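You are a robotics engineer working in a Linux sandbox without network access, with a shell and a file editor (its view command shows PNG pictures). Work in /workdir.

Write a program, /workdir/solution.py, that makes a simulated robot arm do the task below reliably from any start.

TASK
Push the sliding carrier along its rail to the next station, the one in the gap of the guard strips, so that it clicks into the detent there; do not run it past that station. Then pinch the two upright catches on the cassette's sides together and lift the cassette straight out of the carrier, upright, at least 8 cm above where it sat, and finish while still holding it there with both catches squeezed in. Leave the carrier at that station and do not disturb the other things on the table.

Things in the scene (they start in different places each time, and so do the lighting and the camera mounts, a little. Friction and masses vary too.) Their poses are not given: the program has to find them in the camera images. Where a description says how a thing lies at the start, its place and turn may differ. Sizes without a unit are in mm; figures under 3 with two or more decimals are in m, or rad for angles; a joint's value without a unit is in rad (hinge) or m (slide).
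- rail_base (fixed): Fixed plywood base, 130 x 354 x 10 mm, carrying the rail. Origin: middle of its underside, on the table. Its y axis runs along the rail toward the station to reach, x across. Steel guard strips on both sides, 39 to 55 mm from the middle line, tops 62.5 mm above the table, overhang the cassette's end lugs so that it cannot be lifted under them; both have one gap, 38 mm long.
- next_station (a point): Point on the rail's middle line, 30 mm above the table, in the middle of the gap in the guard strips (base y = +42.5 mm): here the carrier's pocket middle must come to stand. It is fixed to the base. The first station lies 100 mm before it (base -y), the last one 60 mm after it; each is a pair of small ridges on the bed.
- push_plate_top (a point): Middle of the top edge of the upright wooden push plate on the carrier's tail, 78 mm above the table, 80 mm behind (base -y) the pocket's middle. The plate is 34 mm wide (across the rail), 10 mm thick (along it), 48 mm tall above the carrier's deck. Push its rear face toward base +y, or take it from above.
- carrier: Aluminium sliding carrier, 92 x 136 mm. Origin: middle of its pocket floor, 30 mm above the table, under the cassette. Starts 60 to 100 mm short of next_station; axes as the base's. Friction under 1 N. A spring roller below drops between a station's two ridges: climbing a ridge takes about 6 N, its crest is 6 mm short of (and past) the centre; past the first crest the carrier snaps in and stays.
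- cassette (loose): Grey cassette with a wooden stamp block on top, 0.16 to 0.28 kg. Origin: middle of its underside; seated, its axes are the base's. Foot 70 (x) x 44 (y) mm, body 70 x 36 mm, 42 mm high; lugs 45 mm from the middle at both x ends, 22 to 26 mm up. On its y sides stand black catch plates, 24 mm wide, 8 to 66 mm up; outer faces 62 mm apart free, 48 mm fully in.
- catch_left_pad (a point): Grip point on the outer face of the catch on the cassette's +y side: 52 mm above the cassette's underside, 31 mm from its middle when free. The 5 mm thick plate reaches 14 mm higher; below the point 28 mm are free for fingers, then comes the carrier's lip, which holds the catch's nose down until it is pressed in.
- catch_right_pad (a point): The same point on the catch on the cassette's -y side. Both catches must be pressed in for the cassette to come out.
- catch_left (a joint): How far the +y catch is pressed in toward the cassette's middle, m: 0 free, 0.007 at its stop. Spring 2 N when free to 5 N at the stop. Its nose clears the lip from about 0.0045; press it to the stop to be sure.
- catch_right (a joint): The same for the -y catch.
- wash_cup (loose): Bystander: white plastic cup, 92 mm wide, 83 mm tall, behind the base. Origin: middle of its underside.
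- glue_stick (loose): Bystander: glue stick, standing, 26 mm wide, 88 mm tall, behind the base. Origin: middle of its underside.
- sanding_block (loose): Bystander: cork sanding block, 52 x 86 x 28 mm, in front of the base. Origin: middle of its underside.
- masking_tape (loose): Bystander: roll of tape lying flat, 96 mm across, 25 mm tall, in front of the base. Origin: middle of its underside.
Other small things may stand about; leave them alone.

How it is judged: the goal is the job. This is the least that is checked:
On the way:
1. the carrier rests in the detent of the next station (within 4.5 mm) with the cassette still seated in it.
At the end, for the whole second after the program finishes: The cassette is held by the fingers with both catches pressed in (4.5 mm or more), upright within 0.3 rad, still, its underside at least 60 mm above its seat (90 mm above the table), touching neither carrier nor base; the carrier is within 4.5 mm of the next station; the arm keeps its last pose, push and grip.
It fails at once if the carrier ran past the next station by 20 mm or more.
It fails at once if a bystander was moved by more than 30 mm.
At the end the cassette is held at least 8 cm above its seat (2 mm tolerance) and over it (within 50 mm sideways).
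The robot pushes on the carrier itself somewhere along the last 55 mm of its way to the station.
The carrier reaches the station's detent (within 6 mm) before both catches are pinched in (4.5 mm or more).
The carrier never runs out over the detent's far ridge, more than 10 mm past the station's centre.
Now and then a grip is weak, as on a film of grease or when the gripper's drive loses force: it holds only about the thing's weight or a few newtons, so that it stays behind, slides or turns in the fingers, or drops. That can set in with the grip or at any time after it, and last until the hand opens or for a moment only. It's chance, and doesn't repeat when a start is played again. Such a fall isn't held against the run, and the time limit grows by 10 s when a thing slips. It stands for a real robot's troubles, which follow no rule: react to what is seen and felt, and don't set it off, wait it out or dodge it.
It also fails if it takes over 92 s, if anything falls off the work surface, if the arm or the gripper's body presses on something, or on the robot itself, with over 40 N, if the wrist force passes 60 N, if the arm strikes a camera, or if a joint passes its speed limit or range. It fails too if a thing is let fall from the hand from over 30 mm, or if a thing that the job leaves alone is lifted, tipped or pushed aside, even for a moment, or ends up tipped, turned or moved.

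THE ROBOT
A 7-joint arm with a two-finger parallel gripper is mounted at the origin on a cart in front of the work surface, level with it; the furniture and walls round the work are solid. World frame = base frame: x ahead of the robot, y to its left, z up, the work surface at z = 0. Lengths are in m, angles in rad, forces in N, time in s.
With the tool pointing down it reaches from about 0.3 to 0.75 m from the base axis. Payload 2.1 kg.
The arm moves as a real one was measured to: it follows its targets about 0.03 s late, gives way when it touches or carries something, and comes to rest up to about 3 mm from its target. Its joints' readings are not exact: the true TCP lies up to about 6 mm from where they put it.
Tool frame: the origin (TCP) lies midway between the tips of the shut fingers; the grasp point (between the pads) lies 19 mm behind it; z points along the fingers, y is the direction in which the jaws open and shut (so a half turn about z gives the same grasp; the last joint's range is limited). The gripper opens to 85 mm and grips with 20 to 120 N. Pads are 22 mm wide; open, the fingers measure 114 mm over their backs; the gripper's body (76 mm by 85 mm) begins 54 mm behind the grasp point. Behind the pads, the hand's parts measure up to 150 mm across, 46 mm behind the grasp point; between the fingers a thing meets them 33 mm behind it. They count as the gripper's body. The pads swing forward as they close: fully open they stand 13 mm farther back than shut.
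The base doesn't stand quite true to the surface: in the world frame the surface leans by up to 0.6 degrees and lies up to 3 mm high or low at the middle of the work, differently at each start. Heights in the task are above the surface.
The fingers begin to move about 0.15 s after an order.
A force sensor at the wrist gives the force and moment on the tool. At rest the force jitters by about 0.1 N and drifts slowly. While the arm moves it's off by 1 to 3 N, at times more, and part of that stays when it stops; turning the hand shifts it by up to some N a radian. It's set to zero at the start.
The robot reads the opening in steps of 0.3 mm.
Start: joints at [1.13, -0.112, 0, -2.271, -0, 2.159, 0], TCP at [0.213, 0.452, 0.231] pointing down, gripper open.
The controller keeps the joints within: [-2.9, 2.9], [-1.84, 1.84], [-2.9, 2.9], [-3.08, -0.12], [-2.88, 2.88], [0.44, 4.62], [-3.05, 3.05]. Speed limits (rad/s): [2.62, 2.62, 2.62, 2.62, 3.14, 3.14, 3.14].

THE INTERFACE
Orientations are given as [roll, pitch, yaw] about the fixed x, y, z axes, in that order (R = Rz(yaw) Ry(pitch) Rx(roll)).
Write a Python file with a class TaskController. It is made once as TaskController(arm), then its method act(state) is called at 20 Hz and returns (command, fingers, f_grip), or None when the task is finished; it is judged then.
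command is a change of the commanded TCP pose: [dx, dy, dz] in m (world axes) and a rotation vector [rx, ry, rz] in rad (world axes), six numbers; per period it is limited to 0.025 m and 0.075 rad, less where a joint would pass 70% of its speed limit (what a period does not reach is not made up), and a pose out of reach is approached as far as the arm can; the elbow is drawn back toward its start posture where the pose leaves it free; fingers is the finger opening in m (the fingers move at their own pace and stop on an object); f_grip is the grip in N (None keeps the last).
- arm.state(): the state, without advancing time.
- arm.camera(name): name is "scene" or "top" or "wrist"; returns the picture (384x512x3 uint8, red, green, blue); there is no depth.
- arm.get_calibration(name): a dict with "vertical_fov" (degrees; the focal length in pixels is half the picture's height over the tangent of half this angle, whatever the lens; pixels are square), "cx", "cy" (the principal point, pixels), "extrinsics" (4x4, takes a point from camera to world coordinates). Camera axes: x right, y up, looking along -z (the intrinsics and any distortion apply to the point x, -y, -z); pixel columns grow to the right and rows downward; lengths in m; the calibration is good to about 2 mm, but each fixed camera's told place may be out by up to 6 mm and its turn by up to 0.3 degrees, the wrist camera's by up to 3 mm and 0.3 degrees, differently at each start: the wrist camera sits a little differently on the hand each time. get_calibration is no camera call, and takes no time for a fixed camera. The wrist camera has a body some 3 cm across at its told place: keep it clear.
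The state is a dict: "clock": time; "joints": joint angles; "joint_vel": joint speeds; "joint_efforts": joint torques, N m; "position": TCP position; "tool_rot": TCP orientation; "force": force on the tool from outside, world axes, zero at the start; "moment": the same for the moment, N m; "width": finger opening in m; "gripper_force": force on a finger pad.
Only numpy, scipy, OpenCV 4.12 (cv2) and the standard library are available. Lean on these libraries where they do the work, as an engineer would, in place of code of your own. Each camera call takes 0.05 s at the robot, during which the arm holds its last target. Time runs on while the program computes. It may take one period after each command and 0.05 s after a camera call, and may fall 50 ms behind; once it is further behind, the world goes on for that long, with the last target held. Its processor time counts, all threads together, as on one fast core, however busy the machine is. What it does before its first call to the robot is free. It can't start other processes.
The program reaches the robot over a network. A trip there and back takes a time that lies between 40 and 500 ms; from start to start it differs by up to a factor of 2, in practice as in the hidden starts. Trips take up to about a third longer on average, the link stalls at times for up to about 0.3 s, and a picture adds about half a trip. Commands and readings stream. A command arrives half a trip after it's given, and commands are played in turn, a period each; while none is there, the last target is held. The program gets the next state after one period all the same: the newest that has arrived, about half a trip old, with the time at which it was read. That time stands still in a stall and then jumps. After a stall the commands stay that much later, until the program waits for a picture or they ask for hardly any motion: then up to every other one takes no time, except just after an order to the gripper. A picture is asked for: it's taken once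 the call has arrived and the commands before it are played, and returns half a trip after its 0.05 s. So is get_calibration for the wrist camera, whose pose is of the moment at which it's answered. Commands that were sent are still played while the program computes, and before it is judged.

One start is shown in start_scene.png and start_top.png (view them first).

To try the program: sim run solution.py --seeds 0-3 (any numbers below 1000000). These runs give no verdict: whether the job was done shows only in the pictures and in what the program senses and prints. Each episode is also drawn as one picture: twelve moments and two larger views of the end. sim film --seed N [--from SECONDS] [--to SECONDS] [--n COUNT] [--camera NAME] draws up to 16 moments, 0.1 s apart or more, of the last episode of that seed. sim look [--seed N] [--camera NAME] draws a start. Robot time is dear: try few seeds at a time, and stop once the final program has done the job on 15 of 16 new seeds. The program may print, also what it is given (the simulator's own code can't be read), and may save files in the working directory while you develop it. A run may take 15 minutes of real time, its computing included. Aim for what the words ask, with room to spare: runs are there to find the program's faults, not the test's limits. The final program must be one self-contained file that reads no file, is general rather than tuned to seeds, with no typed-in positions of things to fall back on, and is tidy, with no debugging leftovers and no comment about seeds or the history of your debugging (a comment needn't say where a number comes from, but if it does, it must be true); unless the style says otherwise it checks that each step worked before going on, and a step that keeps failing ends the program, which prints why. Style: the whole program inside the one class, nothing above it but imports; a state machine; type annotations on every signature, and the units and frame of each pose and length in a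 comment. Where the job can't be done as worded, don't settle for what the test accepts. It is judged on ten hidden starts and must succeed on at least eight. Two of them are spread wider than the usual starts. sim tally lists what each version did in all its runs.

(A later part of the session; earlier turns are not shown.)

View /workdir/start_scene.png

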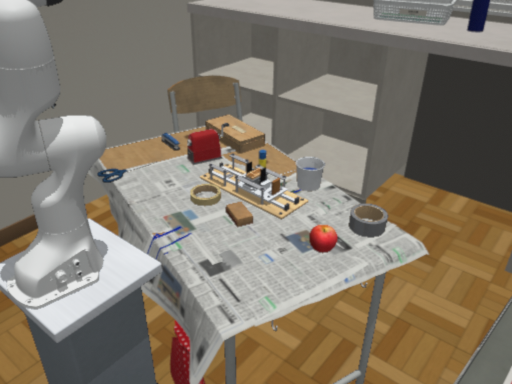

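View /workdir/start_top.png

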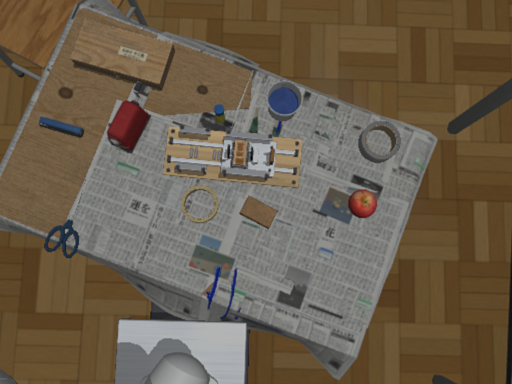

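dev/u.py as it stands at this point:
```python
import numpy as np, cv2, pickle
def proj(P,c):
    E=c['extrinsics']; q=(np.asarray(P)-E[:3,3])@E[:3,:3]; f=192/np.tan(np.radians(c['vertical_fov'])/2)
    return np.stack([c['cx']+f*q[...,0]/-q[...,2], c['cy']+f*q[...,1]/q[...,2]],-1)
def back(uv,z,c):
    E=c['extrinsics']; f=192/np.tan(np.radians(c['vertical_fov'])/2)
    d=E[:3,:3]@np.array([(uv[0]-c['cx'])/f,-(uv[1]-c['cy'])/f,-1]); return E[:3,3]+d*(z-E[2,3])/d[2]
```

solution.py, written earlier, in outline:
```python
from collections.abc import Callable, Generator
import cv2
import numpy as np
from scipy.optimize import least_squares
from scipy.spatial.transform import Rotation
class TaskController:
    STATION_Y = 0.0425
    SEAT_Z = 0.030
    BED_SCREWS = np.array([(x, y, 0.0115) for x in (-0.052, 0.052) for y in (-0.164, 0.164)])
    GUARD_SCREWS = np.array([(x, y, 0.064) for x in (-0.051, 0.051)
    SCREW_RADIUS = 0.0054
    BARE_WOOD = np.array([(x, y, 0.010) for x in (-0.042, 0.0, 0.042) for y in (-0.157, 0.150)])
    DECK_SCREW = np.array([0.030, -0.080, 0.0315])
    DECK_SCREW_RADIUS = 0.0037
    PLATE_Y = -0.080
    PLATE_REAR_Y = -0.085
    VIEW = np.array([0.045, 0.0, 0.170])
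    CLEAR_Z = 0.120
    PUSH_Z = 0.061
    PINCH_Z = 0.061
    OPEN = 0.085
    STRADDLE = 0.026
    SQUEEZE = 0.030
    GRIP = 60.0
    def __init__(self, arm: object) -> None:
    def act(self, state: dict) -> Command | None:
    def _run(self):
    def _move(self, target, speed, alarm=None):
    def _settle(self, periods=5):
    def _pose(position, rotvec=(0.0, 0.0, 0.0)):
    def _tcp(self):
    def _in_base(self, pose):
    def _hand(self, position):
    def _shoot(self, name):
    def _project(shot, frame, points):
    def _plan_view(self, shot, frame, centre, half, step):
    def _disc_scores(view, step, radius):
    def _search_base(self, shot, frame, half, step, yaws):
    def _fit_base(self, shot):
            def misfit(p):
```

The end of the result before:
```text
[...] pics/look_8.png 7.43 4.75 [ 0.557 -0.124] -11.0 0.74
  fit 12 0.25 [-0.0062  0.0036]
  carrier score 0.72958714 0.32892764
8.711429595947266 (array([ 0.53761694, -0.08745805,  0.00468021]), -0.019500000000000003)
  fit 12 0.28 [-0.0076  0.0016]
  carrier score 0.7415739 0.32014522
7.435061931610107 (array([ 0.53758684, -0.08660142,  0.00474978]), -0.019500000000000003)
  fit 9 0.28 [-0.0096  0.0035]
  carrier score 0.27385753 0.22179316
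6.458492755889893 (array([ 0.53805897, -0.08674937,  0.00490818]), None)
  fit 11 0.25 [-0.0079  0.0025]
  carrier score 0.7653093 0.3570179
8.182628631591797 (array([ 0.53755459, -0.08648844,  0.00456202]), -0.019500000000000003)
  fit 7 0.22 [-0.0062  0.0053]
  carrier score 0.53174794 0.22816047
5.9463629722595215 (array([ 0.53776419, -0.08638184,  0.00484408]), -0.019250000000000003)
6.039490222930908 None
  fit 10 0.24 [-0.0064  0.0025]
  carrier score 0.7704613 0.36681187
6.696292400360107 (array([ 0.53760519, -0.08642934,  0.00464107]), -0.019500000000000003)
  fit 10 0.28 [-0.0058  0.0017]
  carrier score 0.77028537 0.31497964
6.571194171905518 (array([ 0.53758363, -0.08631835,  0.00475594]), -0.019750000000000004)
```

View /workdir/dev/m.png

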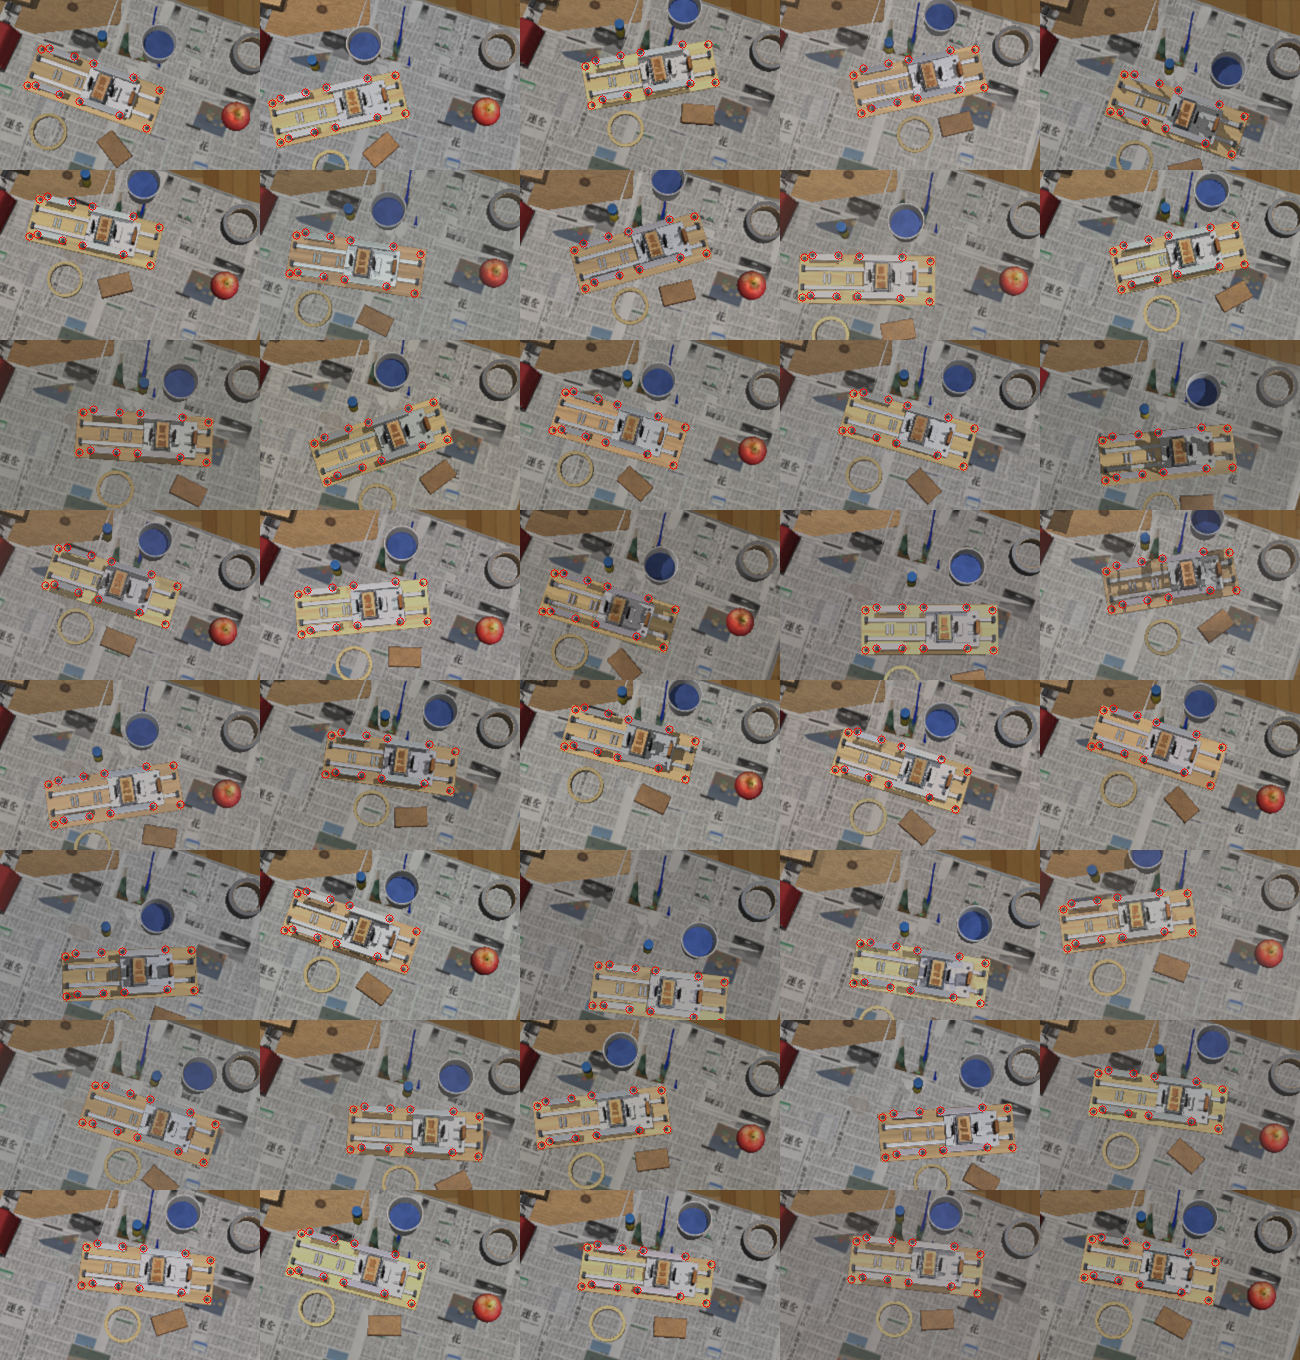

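```bash
cd /workdir; mkdir -p dev/log; cat > dev/wrap.txt <<'E'

import pickle, hashlib
_Base=TaskController
class TaskController(_Base):
    def __init__(s,arm):
        s.L=[];s.S=[];s.tag=hashlib.md5(repr(arm.get_calibration('top')['extrinsics']).encode()).hexdigest()[:6]
        super().__init__(arm)
    def _shoot(s,n):
        sh=super()._shoot(n); s.S.append((dict(sh,picture=sh['picture'].astype('u1')),s.now,s.base.copy())); return sh
    def act(s,st):
        r=None
        try:
            r=super().act(st); s.L.append((st,s.goal.copy(),s.fingers))
        finally:
            if r is None:
                pickle.dump((s.L,s.S,s.base),open(f'dev/log/{s.tag}.pkl','wb')); print('log',s.tag)
        return r
E
cat > dev/show.py <<'E'
import sys
from u import *
L,S,B=pickle.load(open(f'dev/log/{sys.argv[1]}.pkl','rb'))
im=[s[0]['picture'][...,::-1] for s in S[1:]][-12:]
while len(im)%3: im.append(im[0]*0)
cv2.imwrite('dev/m.png',np.vstack([np.hstack(im[i:i+3]) for i in range(0,len(im),3)]))
t=np.array([l[0]['clock'] for l in L]); R=B[:3,:3]
P=(np.array([l[0]['position'] for l in L])-B[:3,3])@R*1e3; G=(np.array([l[1][:3,3] for l in L])-B[:3,3])@R*1e3
F=np.array([l[0]['force'] for l in L])@R; W=np.array([[l[0]['width']*1e3,l[0]['gripper_force']] for l in L])
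def pl(Y,lo,hi,st):
    o=np.full((300,1500,3),255,'u1')
    for v in np.arange(lo,hi,st): y=int(300-(v-lo)/(hi-lo)*300); cv2.line(o,(0,y),(1500,y),(220,)*3); cv2.putText(o,str(v),(0,y),0,.4,(0,0,0))
    for v in range(0,int(t[-1])+1,2): x=int(v/t[-1]*1500); cv2.line(o,(x,0),(x,300),(220,)*3); cv2.putText(o,str(v),(x,10),0,.4,(0,0,0))
    for y,c in zip(Y.T,[(0,0,255),(0,150,0),(255,0,0)]): cv2.polylines(o,[np.c_[t/t[-1]*1500,300-(y-lo)/(hi-lo)*300].astype('i4')],False,c)
    return o
cv2.imwrite('dev/p.png',np.vstack([pl(P,-150,200,50),pl(F,-12,12,2),pl(W,0,100,10)]))
if len(sys.argv)>2:
    np.set_printoptions(precision=1,suppress=True)
    for i in range(0,len(t),int(sys.argv[4]) if len(sys.argv)>4 else 1):
        if float(sys.argv[2])<t[i]<float(sys.argv[3]): print(round(t[i],2),G[i],P[i],F[i],W[i])
E
cat solution.py dev/wrap.txt > dev/logged.py; sim run dev/logged.py --seeds 0; python3 dev/show.py 272fde
```

View /workdir/dev/m.png

View /workdir/dev/p.png

```text
seed 0: ran (30.5 s, 0.72 s of it while the program computed)
  peaks (forces smoothed over 0.04 s; joint_speed as a share of its limit): {'wrist_N': 14.78, 'joint_speed': 0.26}
  printed:
    top 7.528433799743652 [ 0.535 -0.082  0.   ]
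    wrist 8.254192352294922 [ 0.53743534 -0.08710579  0.        ]
      fit 11 0.27 [-0.0048  0.0015]
      carrier score 0.76439464 0.36662102
    [ 0.53762239 -0.08673564  0.00444481] -0.019500000000000003
      fit 11 0.33 [-0.0059  0.0012]
      carrier score 0.7626894 0.38280895
    carrier 0.0235 pushed 0.021102011510077456 stop 0.020500000000000004 [ 0.53736587 -0.08671177  0.0046984 ] 10.3083
      fit 11 0.3 [-0.005   0.0013]
      carrier score 0.7561503 0.3816135
    carrier 0.04425 pushed 0.03857205606446357 stop 0.0405 [ 0.53732899 -0.08672836  0.00462826] 17.625
    log 272fde
seed 0 drawn, picture: /workdir/pics/film_4_0.png
1 run
```

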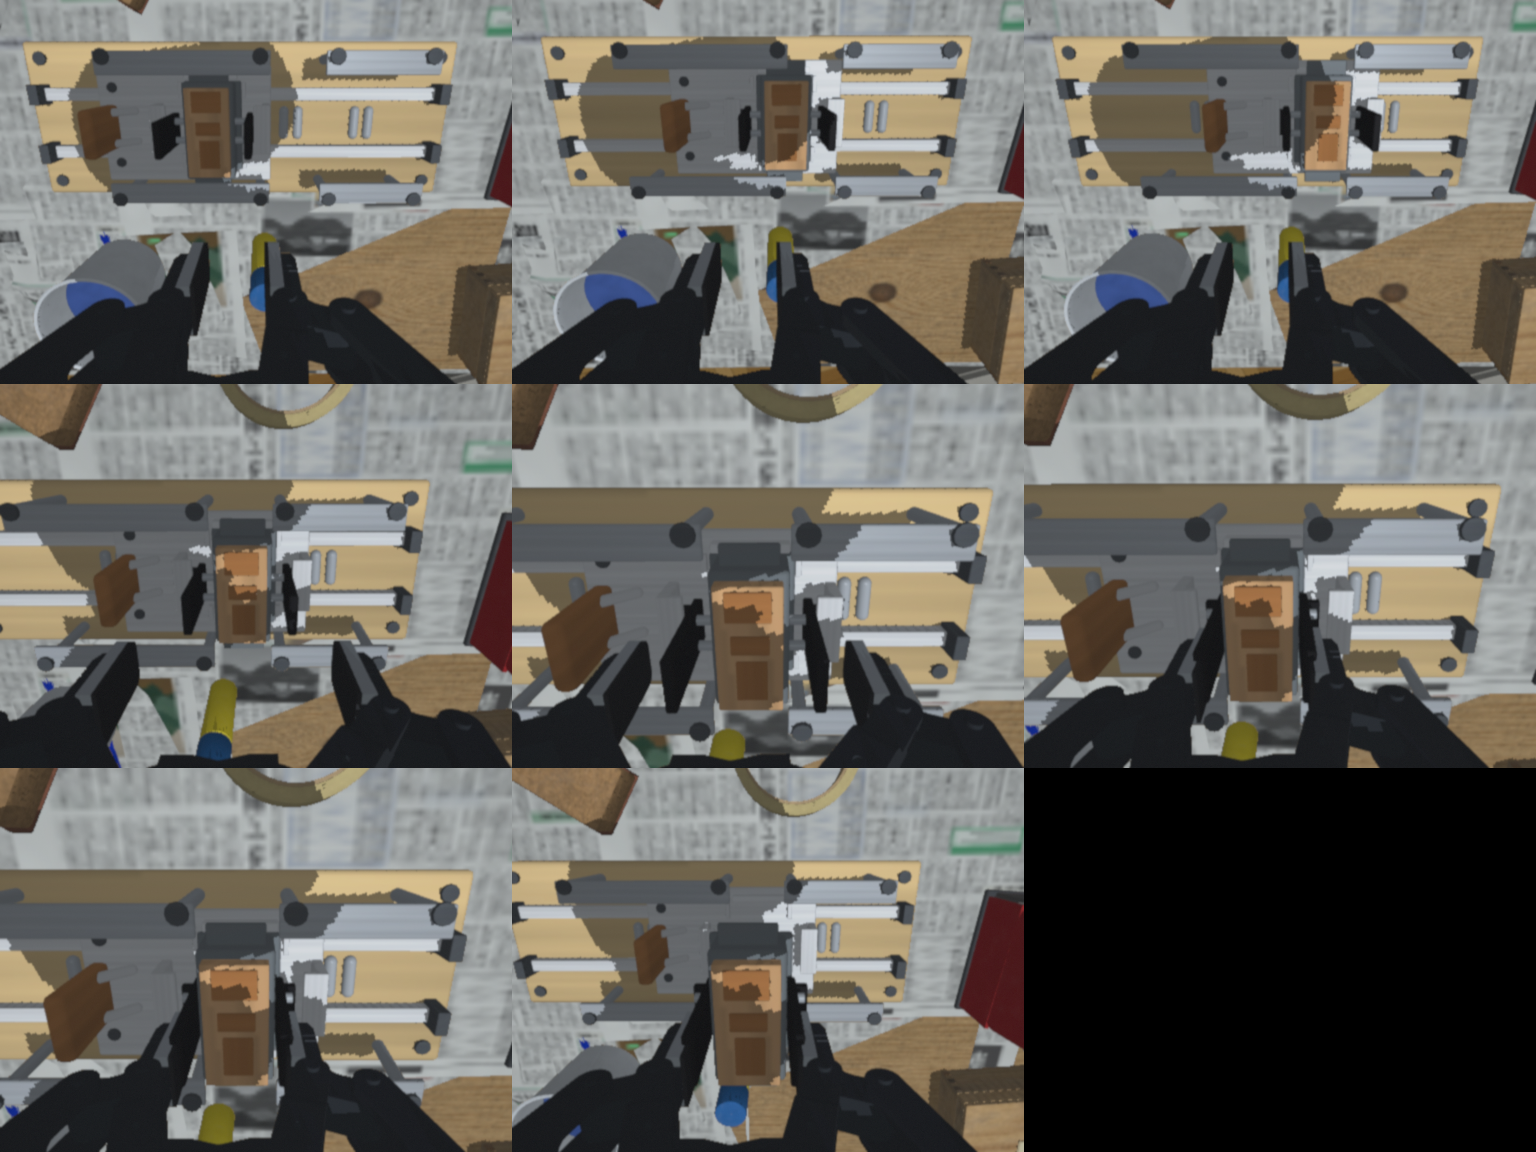

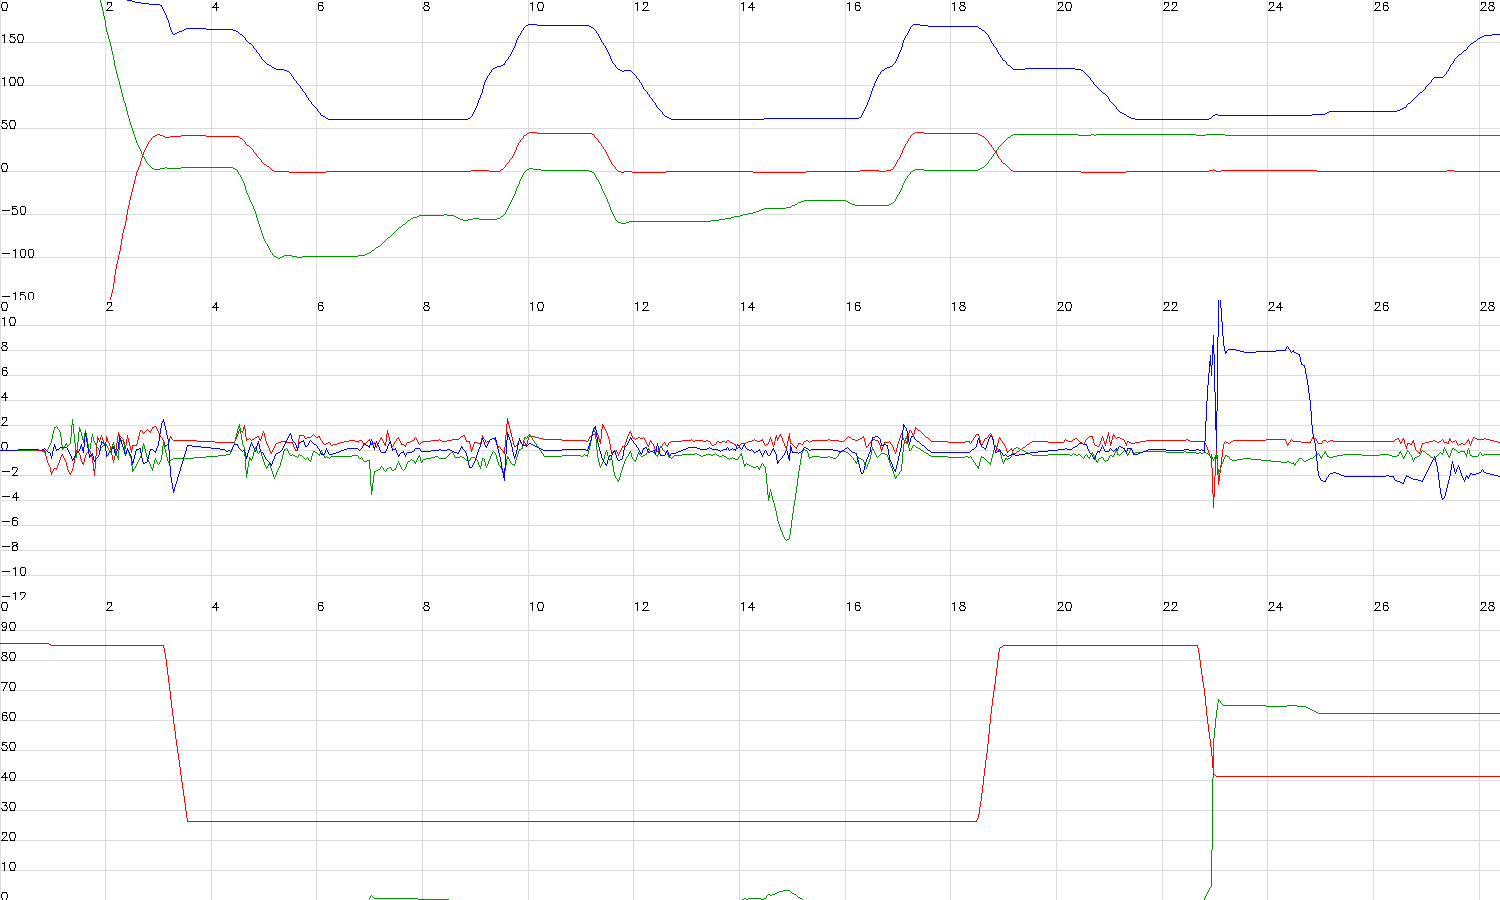

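```bash
cd /workdir; python3 dev/show.py 272fde 14 15.6; python3 dev/show.py 272fde 22.6 23.3;  python3 dev/show.py 272fde 3 4.6 2; python3 -c "
import sys;sys.path.insert(0,'dev')
from u import *
L,S,B=pickle.load(open('dev/log/272fde.pkl','rb'))
cv2.imwrite('dev/m.png',np.hstack([cv2.resize((255*(S[i][0]['picture'][130:384,130:360,::-1]/255)**.55).astype('u1'),None,fx=3.5,fy=3.5,interpolation=cv2.INTER_CUBIC) for i in (5,8)]))"
```

View /workdir/dev/m.png

View /workdir/pics/film_4_0.png

```text
14.04 [  0.  -46.4  61. ] [ -0.6 -51.1  60.9] [ 0.5 -0.3  0. ] [26.1  0. ]
14.08 [  0.  -45.5  61. ] [ -0.6 -50.5  60.9] [ 0.6 -1.3  0.4] [26.1  0.5]
14.12 [  0.  -44.6  61. ] [ -0.6 -50.   60.9] [ 0.6 -1.1  0.1] [26.1  0.3]
14.18 [  0.  -43.7  61. ] [ -0.7 -49.3  60.9] [ 0.7 -1.2 -0.1] [26.1  0.3]
14.22 [  0.  -42.9  61. ] [ -0.7 -48.6  61. ] [ 0.7 -1.3  0.1] [26.1  0.5]
14.28 [  0. -42.  61.] [ -0.7 -47.6  61. ] [ 0.9 -1.4 -0.2] [26.1  0.4]
14.34 [  0.  -41.2  61. ] [ -0.7 -46.3  61.1] [ 0.7 -1.3 -0.1] [26.1  0.4]
14.38 [  0.  -40.4  61. ] [ -0.7 -45.4  61.1] [ 0.7 -1.6  0.1] [26.1  0.4]
14.43 [  0.  -39.6  61. ] [ -0.8 -44.5  61.1] [ 0.8 -1.1 -0.5] [26.1  0.3]
14.48 [  0.  -38.8  61. ] [ -0.8 -43.7  61.2] [ 0.4 -1.4 -0.1] [26.1  0.5]
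14.54 [  0.  -38.1  61. ] [ -0.8 -42.9  61.3] [ 0.5 -4.1 -0.4] [26.1  2. ]
14.59 [  0.  -37.4  61. ] [ -0.8 -43.   61.2] [ 1.  -3.1 -0.4] [26.1  1.4]
14.64 [  0.  -36.8  61. ] [ -0.8 -43.   61.2] [ 0.2 -4.1  0.2] [26.1  1.7]
14.69 [  0.  -36.2  61. ] [ -0.8 -42.9  61.2] [ 1.2 -5.  -0.5] [26.1  2.2]
14.72 [  0.  -35.7  61. ] [ -0.8 -42.9  61.2] [ 0.8 -5.5 -1.1] [26.1  2.4]
14.77 [  0.  -35.3  61. ] [ -0.7 -42.8  61.2] [ 1.3 -6.3 -0.8] [26.1  3. ]
14.84 [  0.  -34.8  61. ] [ -0.7 -42.7  61.2] [ 0.5 -7.1 -0.4] [26.1  3.1]
14.89 [  0.  -34.5  61. ] [ -0.7 -42.5  61.2] [ 0.1 -7.2  0.1] [26.1  3.1]
14.94 [  0.  -34.2  61. ] [ -0.7 -41.9  61.2] [ 1.3 -7.1 -0.8] [26.1  3.1]
14.96 [  0. -34.  61.] [ -0.7 -41.5  61.2] [ 0.5 -6.5  0.4] [26.1  2.8]
15.01 [  0.  -33.9  61. ] [ -0.7 -40.3  61.2] [ 0.4 -5.3 -0.2] [26.1  2.1]
15.08 [  0.  -33.9  61. ] [ -0.7 -38.2  61.2] [ 0.1 -3.2 -0.2] [26.1  1.4]
15.12 [  0.  -33.9  61. ] [ -0.8 -36.8  61.2] [ 0.5 -2.  -0.3] [26.1  0.8]
15.18 [  0.  -33.9  61. ] [ -0.7 -34.7  61.3] [ 0.5 -0.1 -0. ] [26.1  0. ]
15.22 [  0.  -33.9  61. ] [ -0.7 -33.8  61.4] [0.7 0.1 0.2] [26.1  0. ]
15.28 [  0.  -33.9  61. ] [ -0.6 -33.4  61.5] [ 0.7 -0.1  0.1] [26.1  0. ]
15.32 [  0.  -33.9  61. ] [ -0.6 -33.4  61.5] [ 0.6 -0.7 -0. ] [26.1  0. ]
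15.38 [  0.  -33.9  61. ] [ -0.6 -33.4  61.5] [ 0.7 -0.5  0. ] [26.1  0. ]
22.66 [ 0.  41.9 61. ] [-0.4 42.5 60.9] [ 0.6 -0.3  0. ] [84.9  0. ]
22.7 [ 0.  41.9 61. ] [-0.4 42.5 61. ] [ 0.7 -0.2 -0.1] [81.5  0. ]
22.74 [ 0.  41.9 61. ] [-0.4 42.5 61. ] [ 0.7 -0.3  0.1] [76.1  0. ]
22.79 [ 0.  41.9 61. ] [-0.4 42.5 61. ] [ 0.7 -0.2 -0.1] [69.4  0. ]
22.86 [ 0.  41.9 61. ] [-0.2 42.6 61.1] [ 0.1 -0.3  4.8] [59.9  2.6]
22.91 [ 0.  41.9 61. ] [ 0.6 42.8 62.2] [-0.6 -0.5  7.6] [52.4  4.1]
22.92 [ 0.  41.9 61. ] [ 0.8 42.9 62.7] [-0.4 -0.4  6. ] [49.8  4.5]
22.98 [ 0.  41.9 61. ] [ 1.7 42.8 65.2] [-4.6 -0.9  9.2] [42.3 52.6]
23.02 [ 0.  41.9 61. ] [ 0.4 42.6 66.1] [ 0.4 -0.3  0.1] [41.  62.3]
23.06 [ 0.  41.9 61. ] [ 0.2 42.6 65.6] [-2.8 -1.9 14.6] [41.  66.7]
23.15 [ 0.  41.9 61. ] [ 0.8 42.6 65.7] [ 0.3 -0.9  8.5] [41.  64.9]
23.2 [ 0.  41.9 61. ] [ 0.8 42.5 65.7] [ 0.7 -0.5  7.7] [41.  64.7]
23.26 [ 0.  41.9 61. ] [ 0.8 42.4 65.7] [ 0.6 -0.5  8. ] [41.  64.7]
3.1 [ 41.8   3.6 165.3] [ 40.6   4.  189.1] [0.7 0.7 2.5] [84.9  0. ]
3.19 [ 41.8   3.6 165.3] [ 40.    3.8 174.4] [ 0.5 -1.   0.7] [73.8  0. ]
3.29 [ 41.8   3.6 165.3] [ 41.    2.9 159.6] [ 0.8 -0.7 -3.4] [59.9  0. ]
4.24 [ 40.2  -0.4 163.6] [ 41.3   4.3 165.1] [ 0.6 -0.4  0. ] [26.1  0. ]
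4.32 [ 35.9 -10.8 159. ] [ 41.3   4.3 165.2] [ 0.6 -0.3 -0.1] [26.1  0. ]
4.43 [ 29.8 -25.9 152.4] [ 41.3   3.7 164.9] [0.6 0.5 0.5] [26.1  0. ]
4.54 [ 22.7 -43.4 144.7] [ 39.   -3.6 161.3] [1.6 2.  0.1] [26.1  0. ]
```

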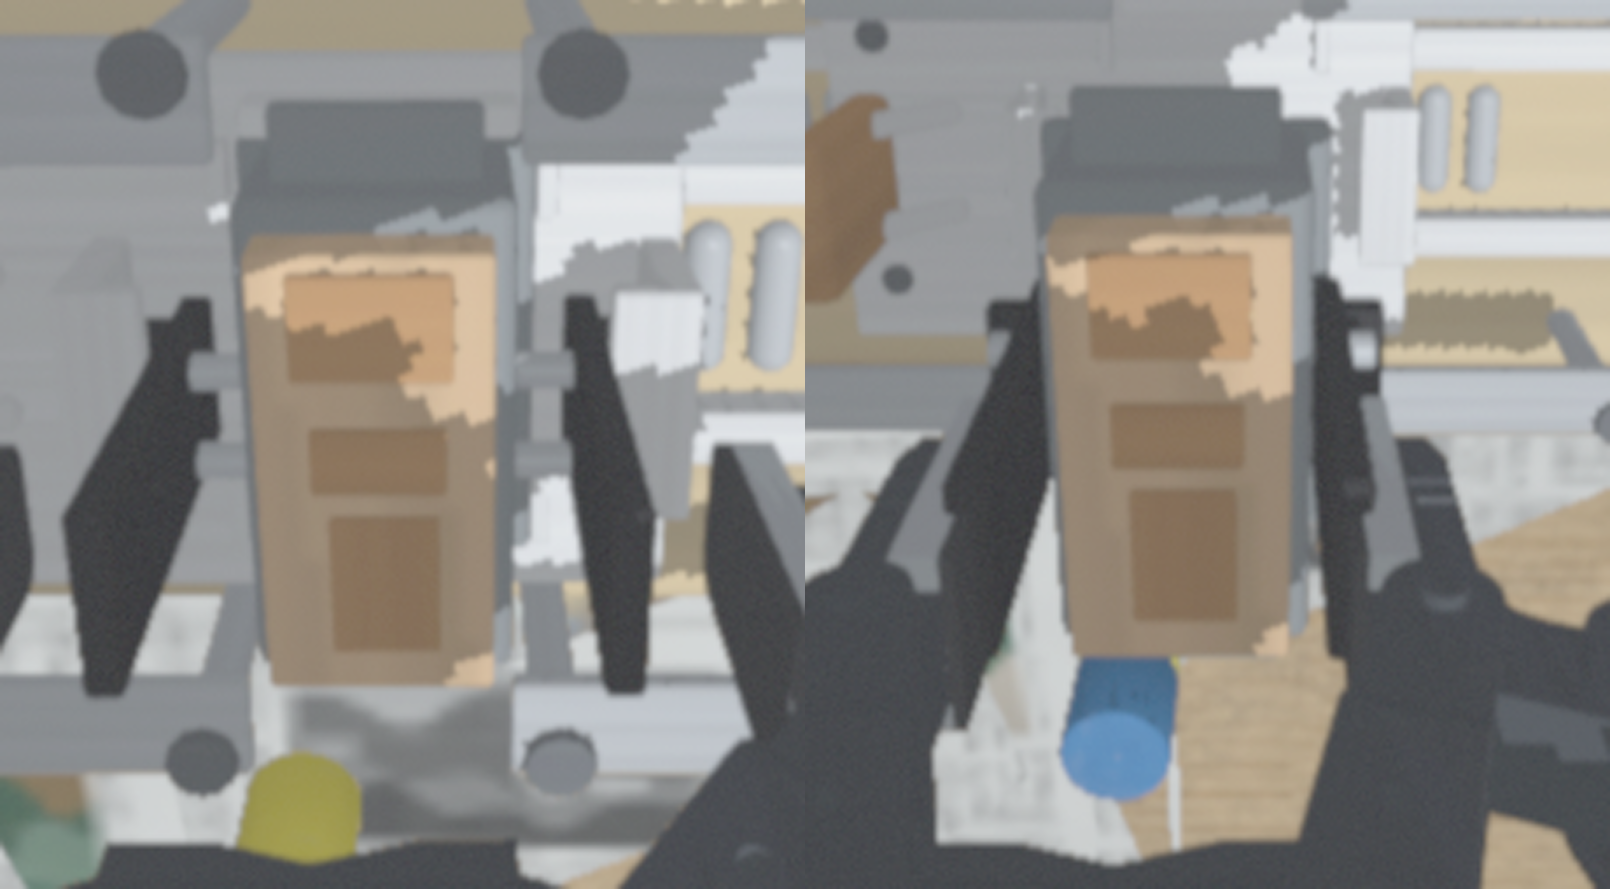

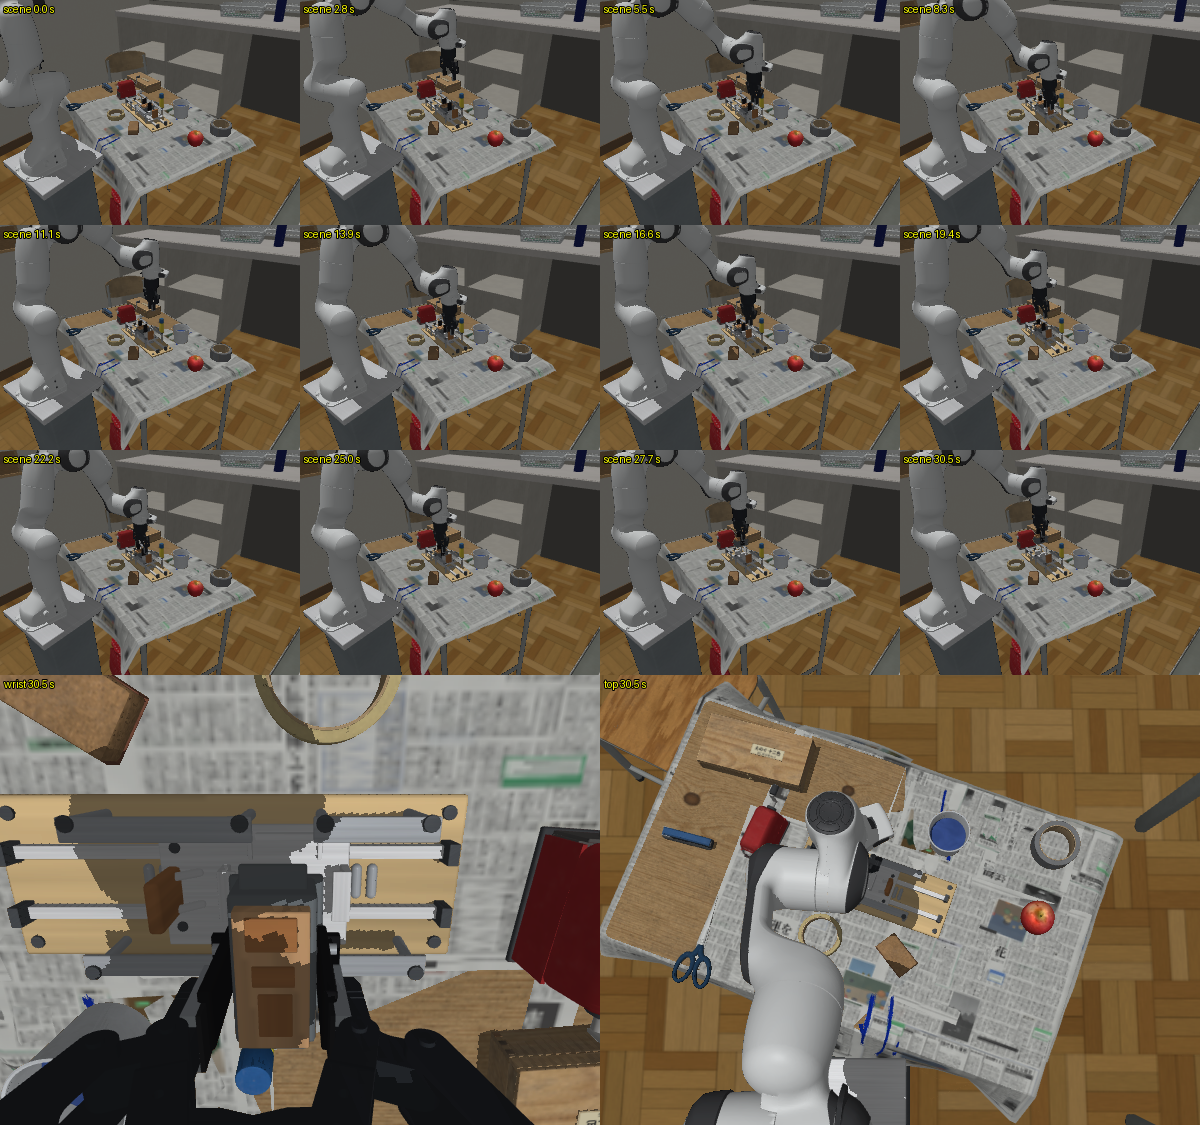

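```bash
cd /workdir; cat > dev/t2.py <<'E'
import sys;sys.path.insert(0,'.')
from u import *
from solution import TaskController as T
t=T(None)
L,S,B=pickle.load(open('dev/log/272fde.pkl','rb')); t.base=B; out=[]
for i in (3,4,5):
    sh=dict(S[i][0],picture=S[i][0]['picture'].astype('f4')); b=t._fit_base(sh)
    if b is None: b=B
    v,p=t._plan_view(sh,b,(0,.0435,.0725),(.048,.024),.0001)
    v=np.ascontiguousarray((255*(np.minimum(v,255)[...,::-1]/255)**.6).astype('u1'))
    for x in range(-40,41,10): cv2.line(v,(480+x*10,0),(480+x*10,30),(0,0,255))
    out.append(v)
cv2.imwrite('dev/m.png',np.vstack(out))
o=[]
for i in (3,5,8):
    p=cv2.GaussianBlur(S[i][0]['picture'].astype('f4'),(0,0),.8)+8
    o.append(np.vstack([np.log(p[...,0]/p[...,1])*400+40,np.log(p.mean(2)/8)*70]))
cv2.imwrite('dev/p.png',np.hstack(o))
E
python3 dev/t2.py
```

View /workdir/dev/m.png

View /workdir/dev/p.png

```text
  fit 11 0.3 [-0.005   0.0013]
  fit 9 0.38 [-0.0069  0.0013]
  fit 7 0.21 [-0.0036  0.0065]
[ WARN:0@1.263] global loadsave.cpp:1063 imwrite_ Unsupported depth image for selected encoder is fallbacked to CV_8U.
```

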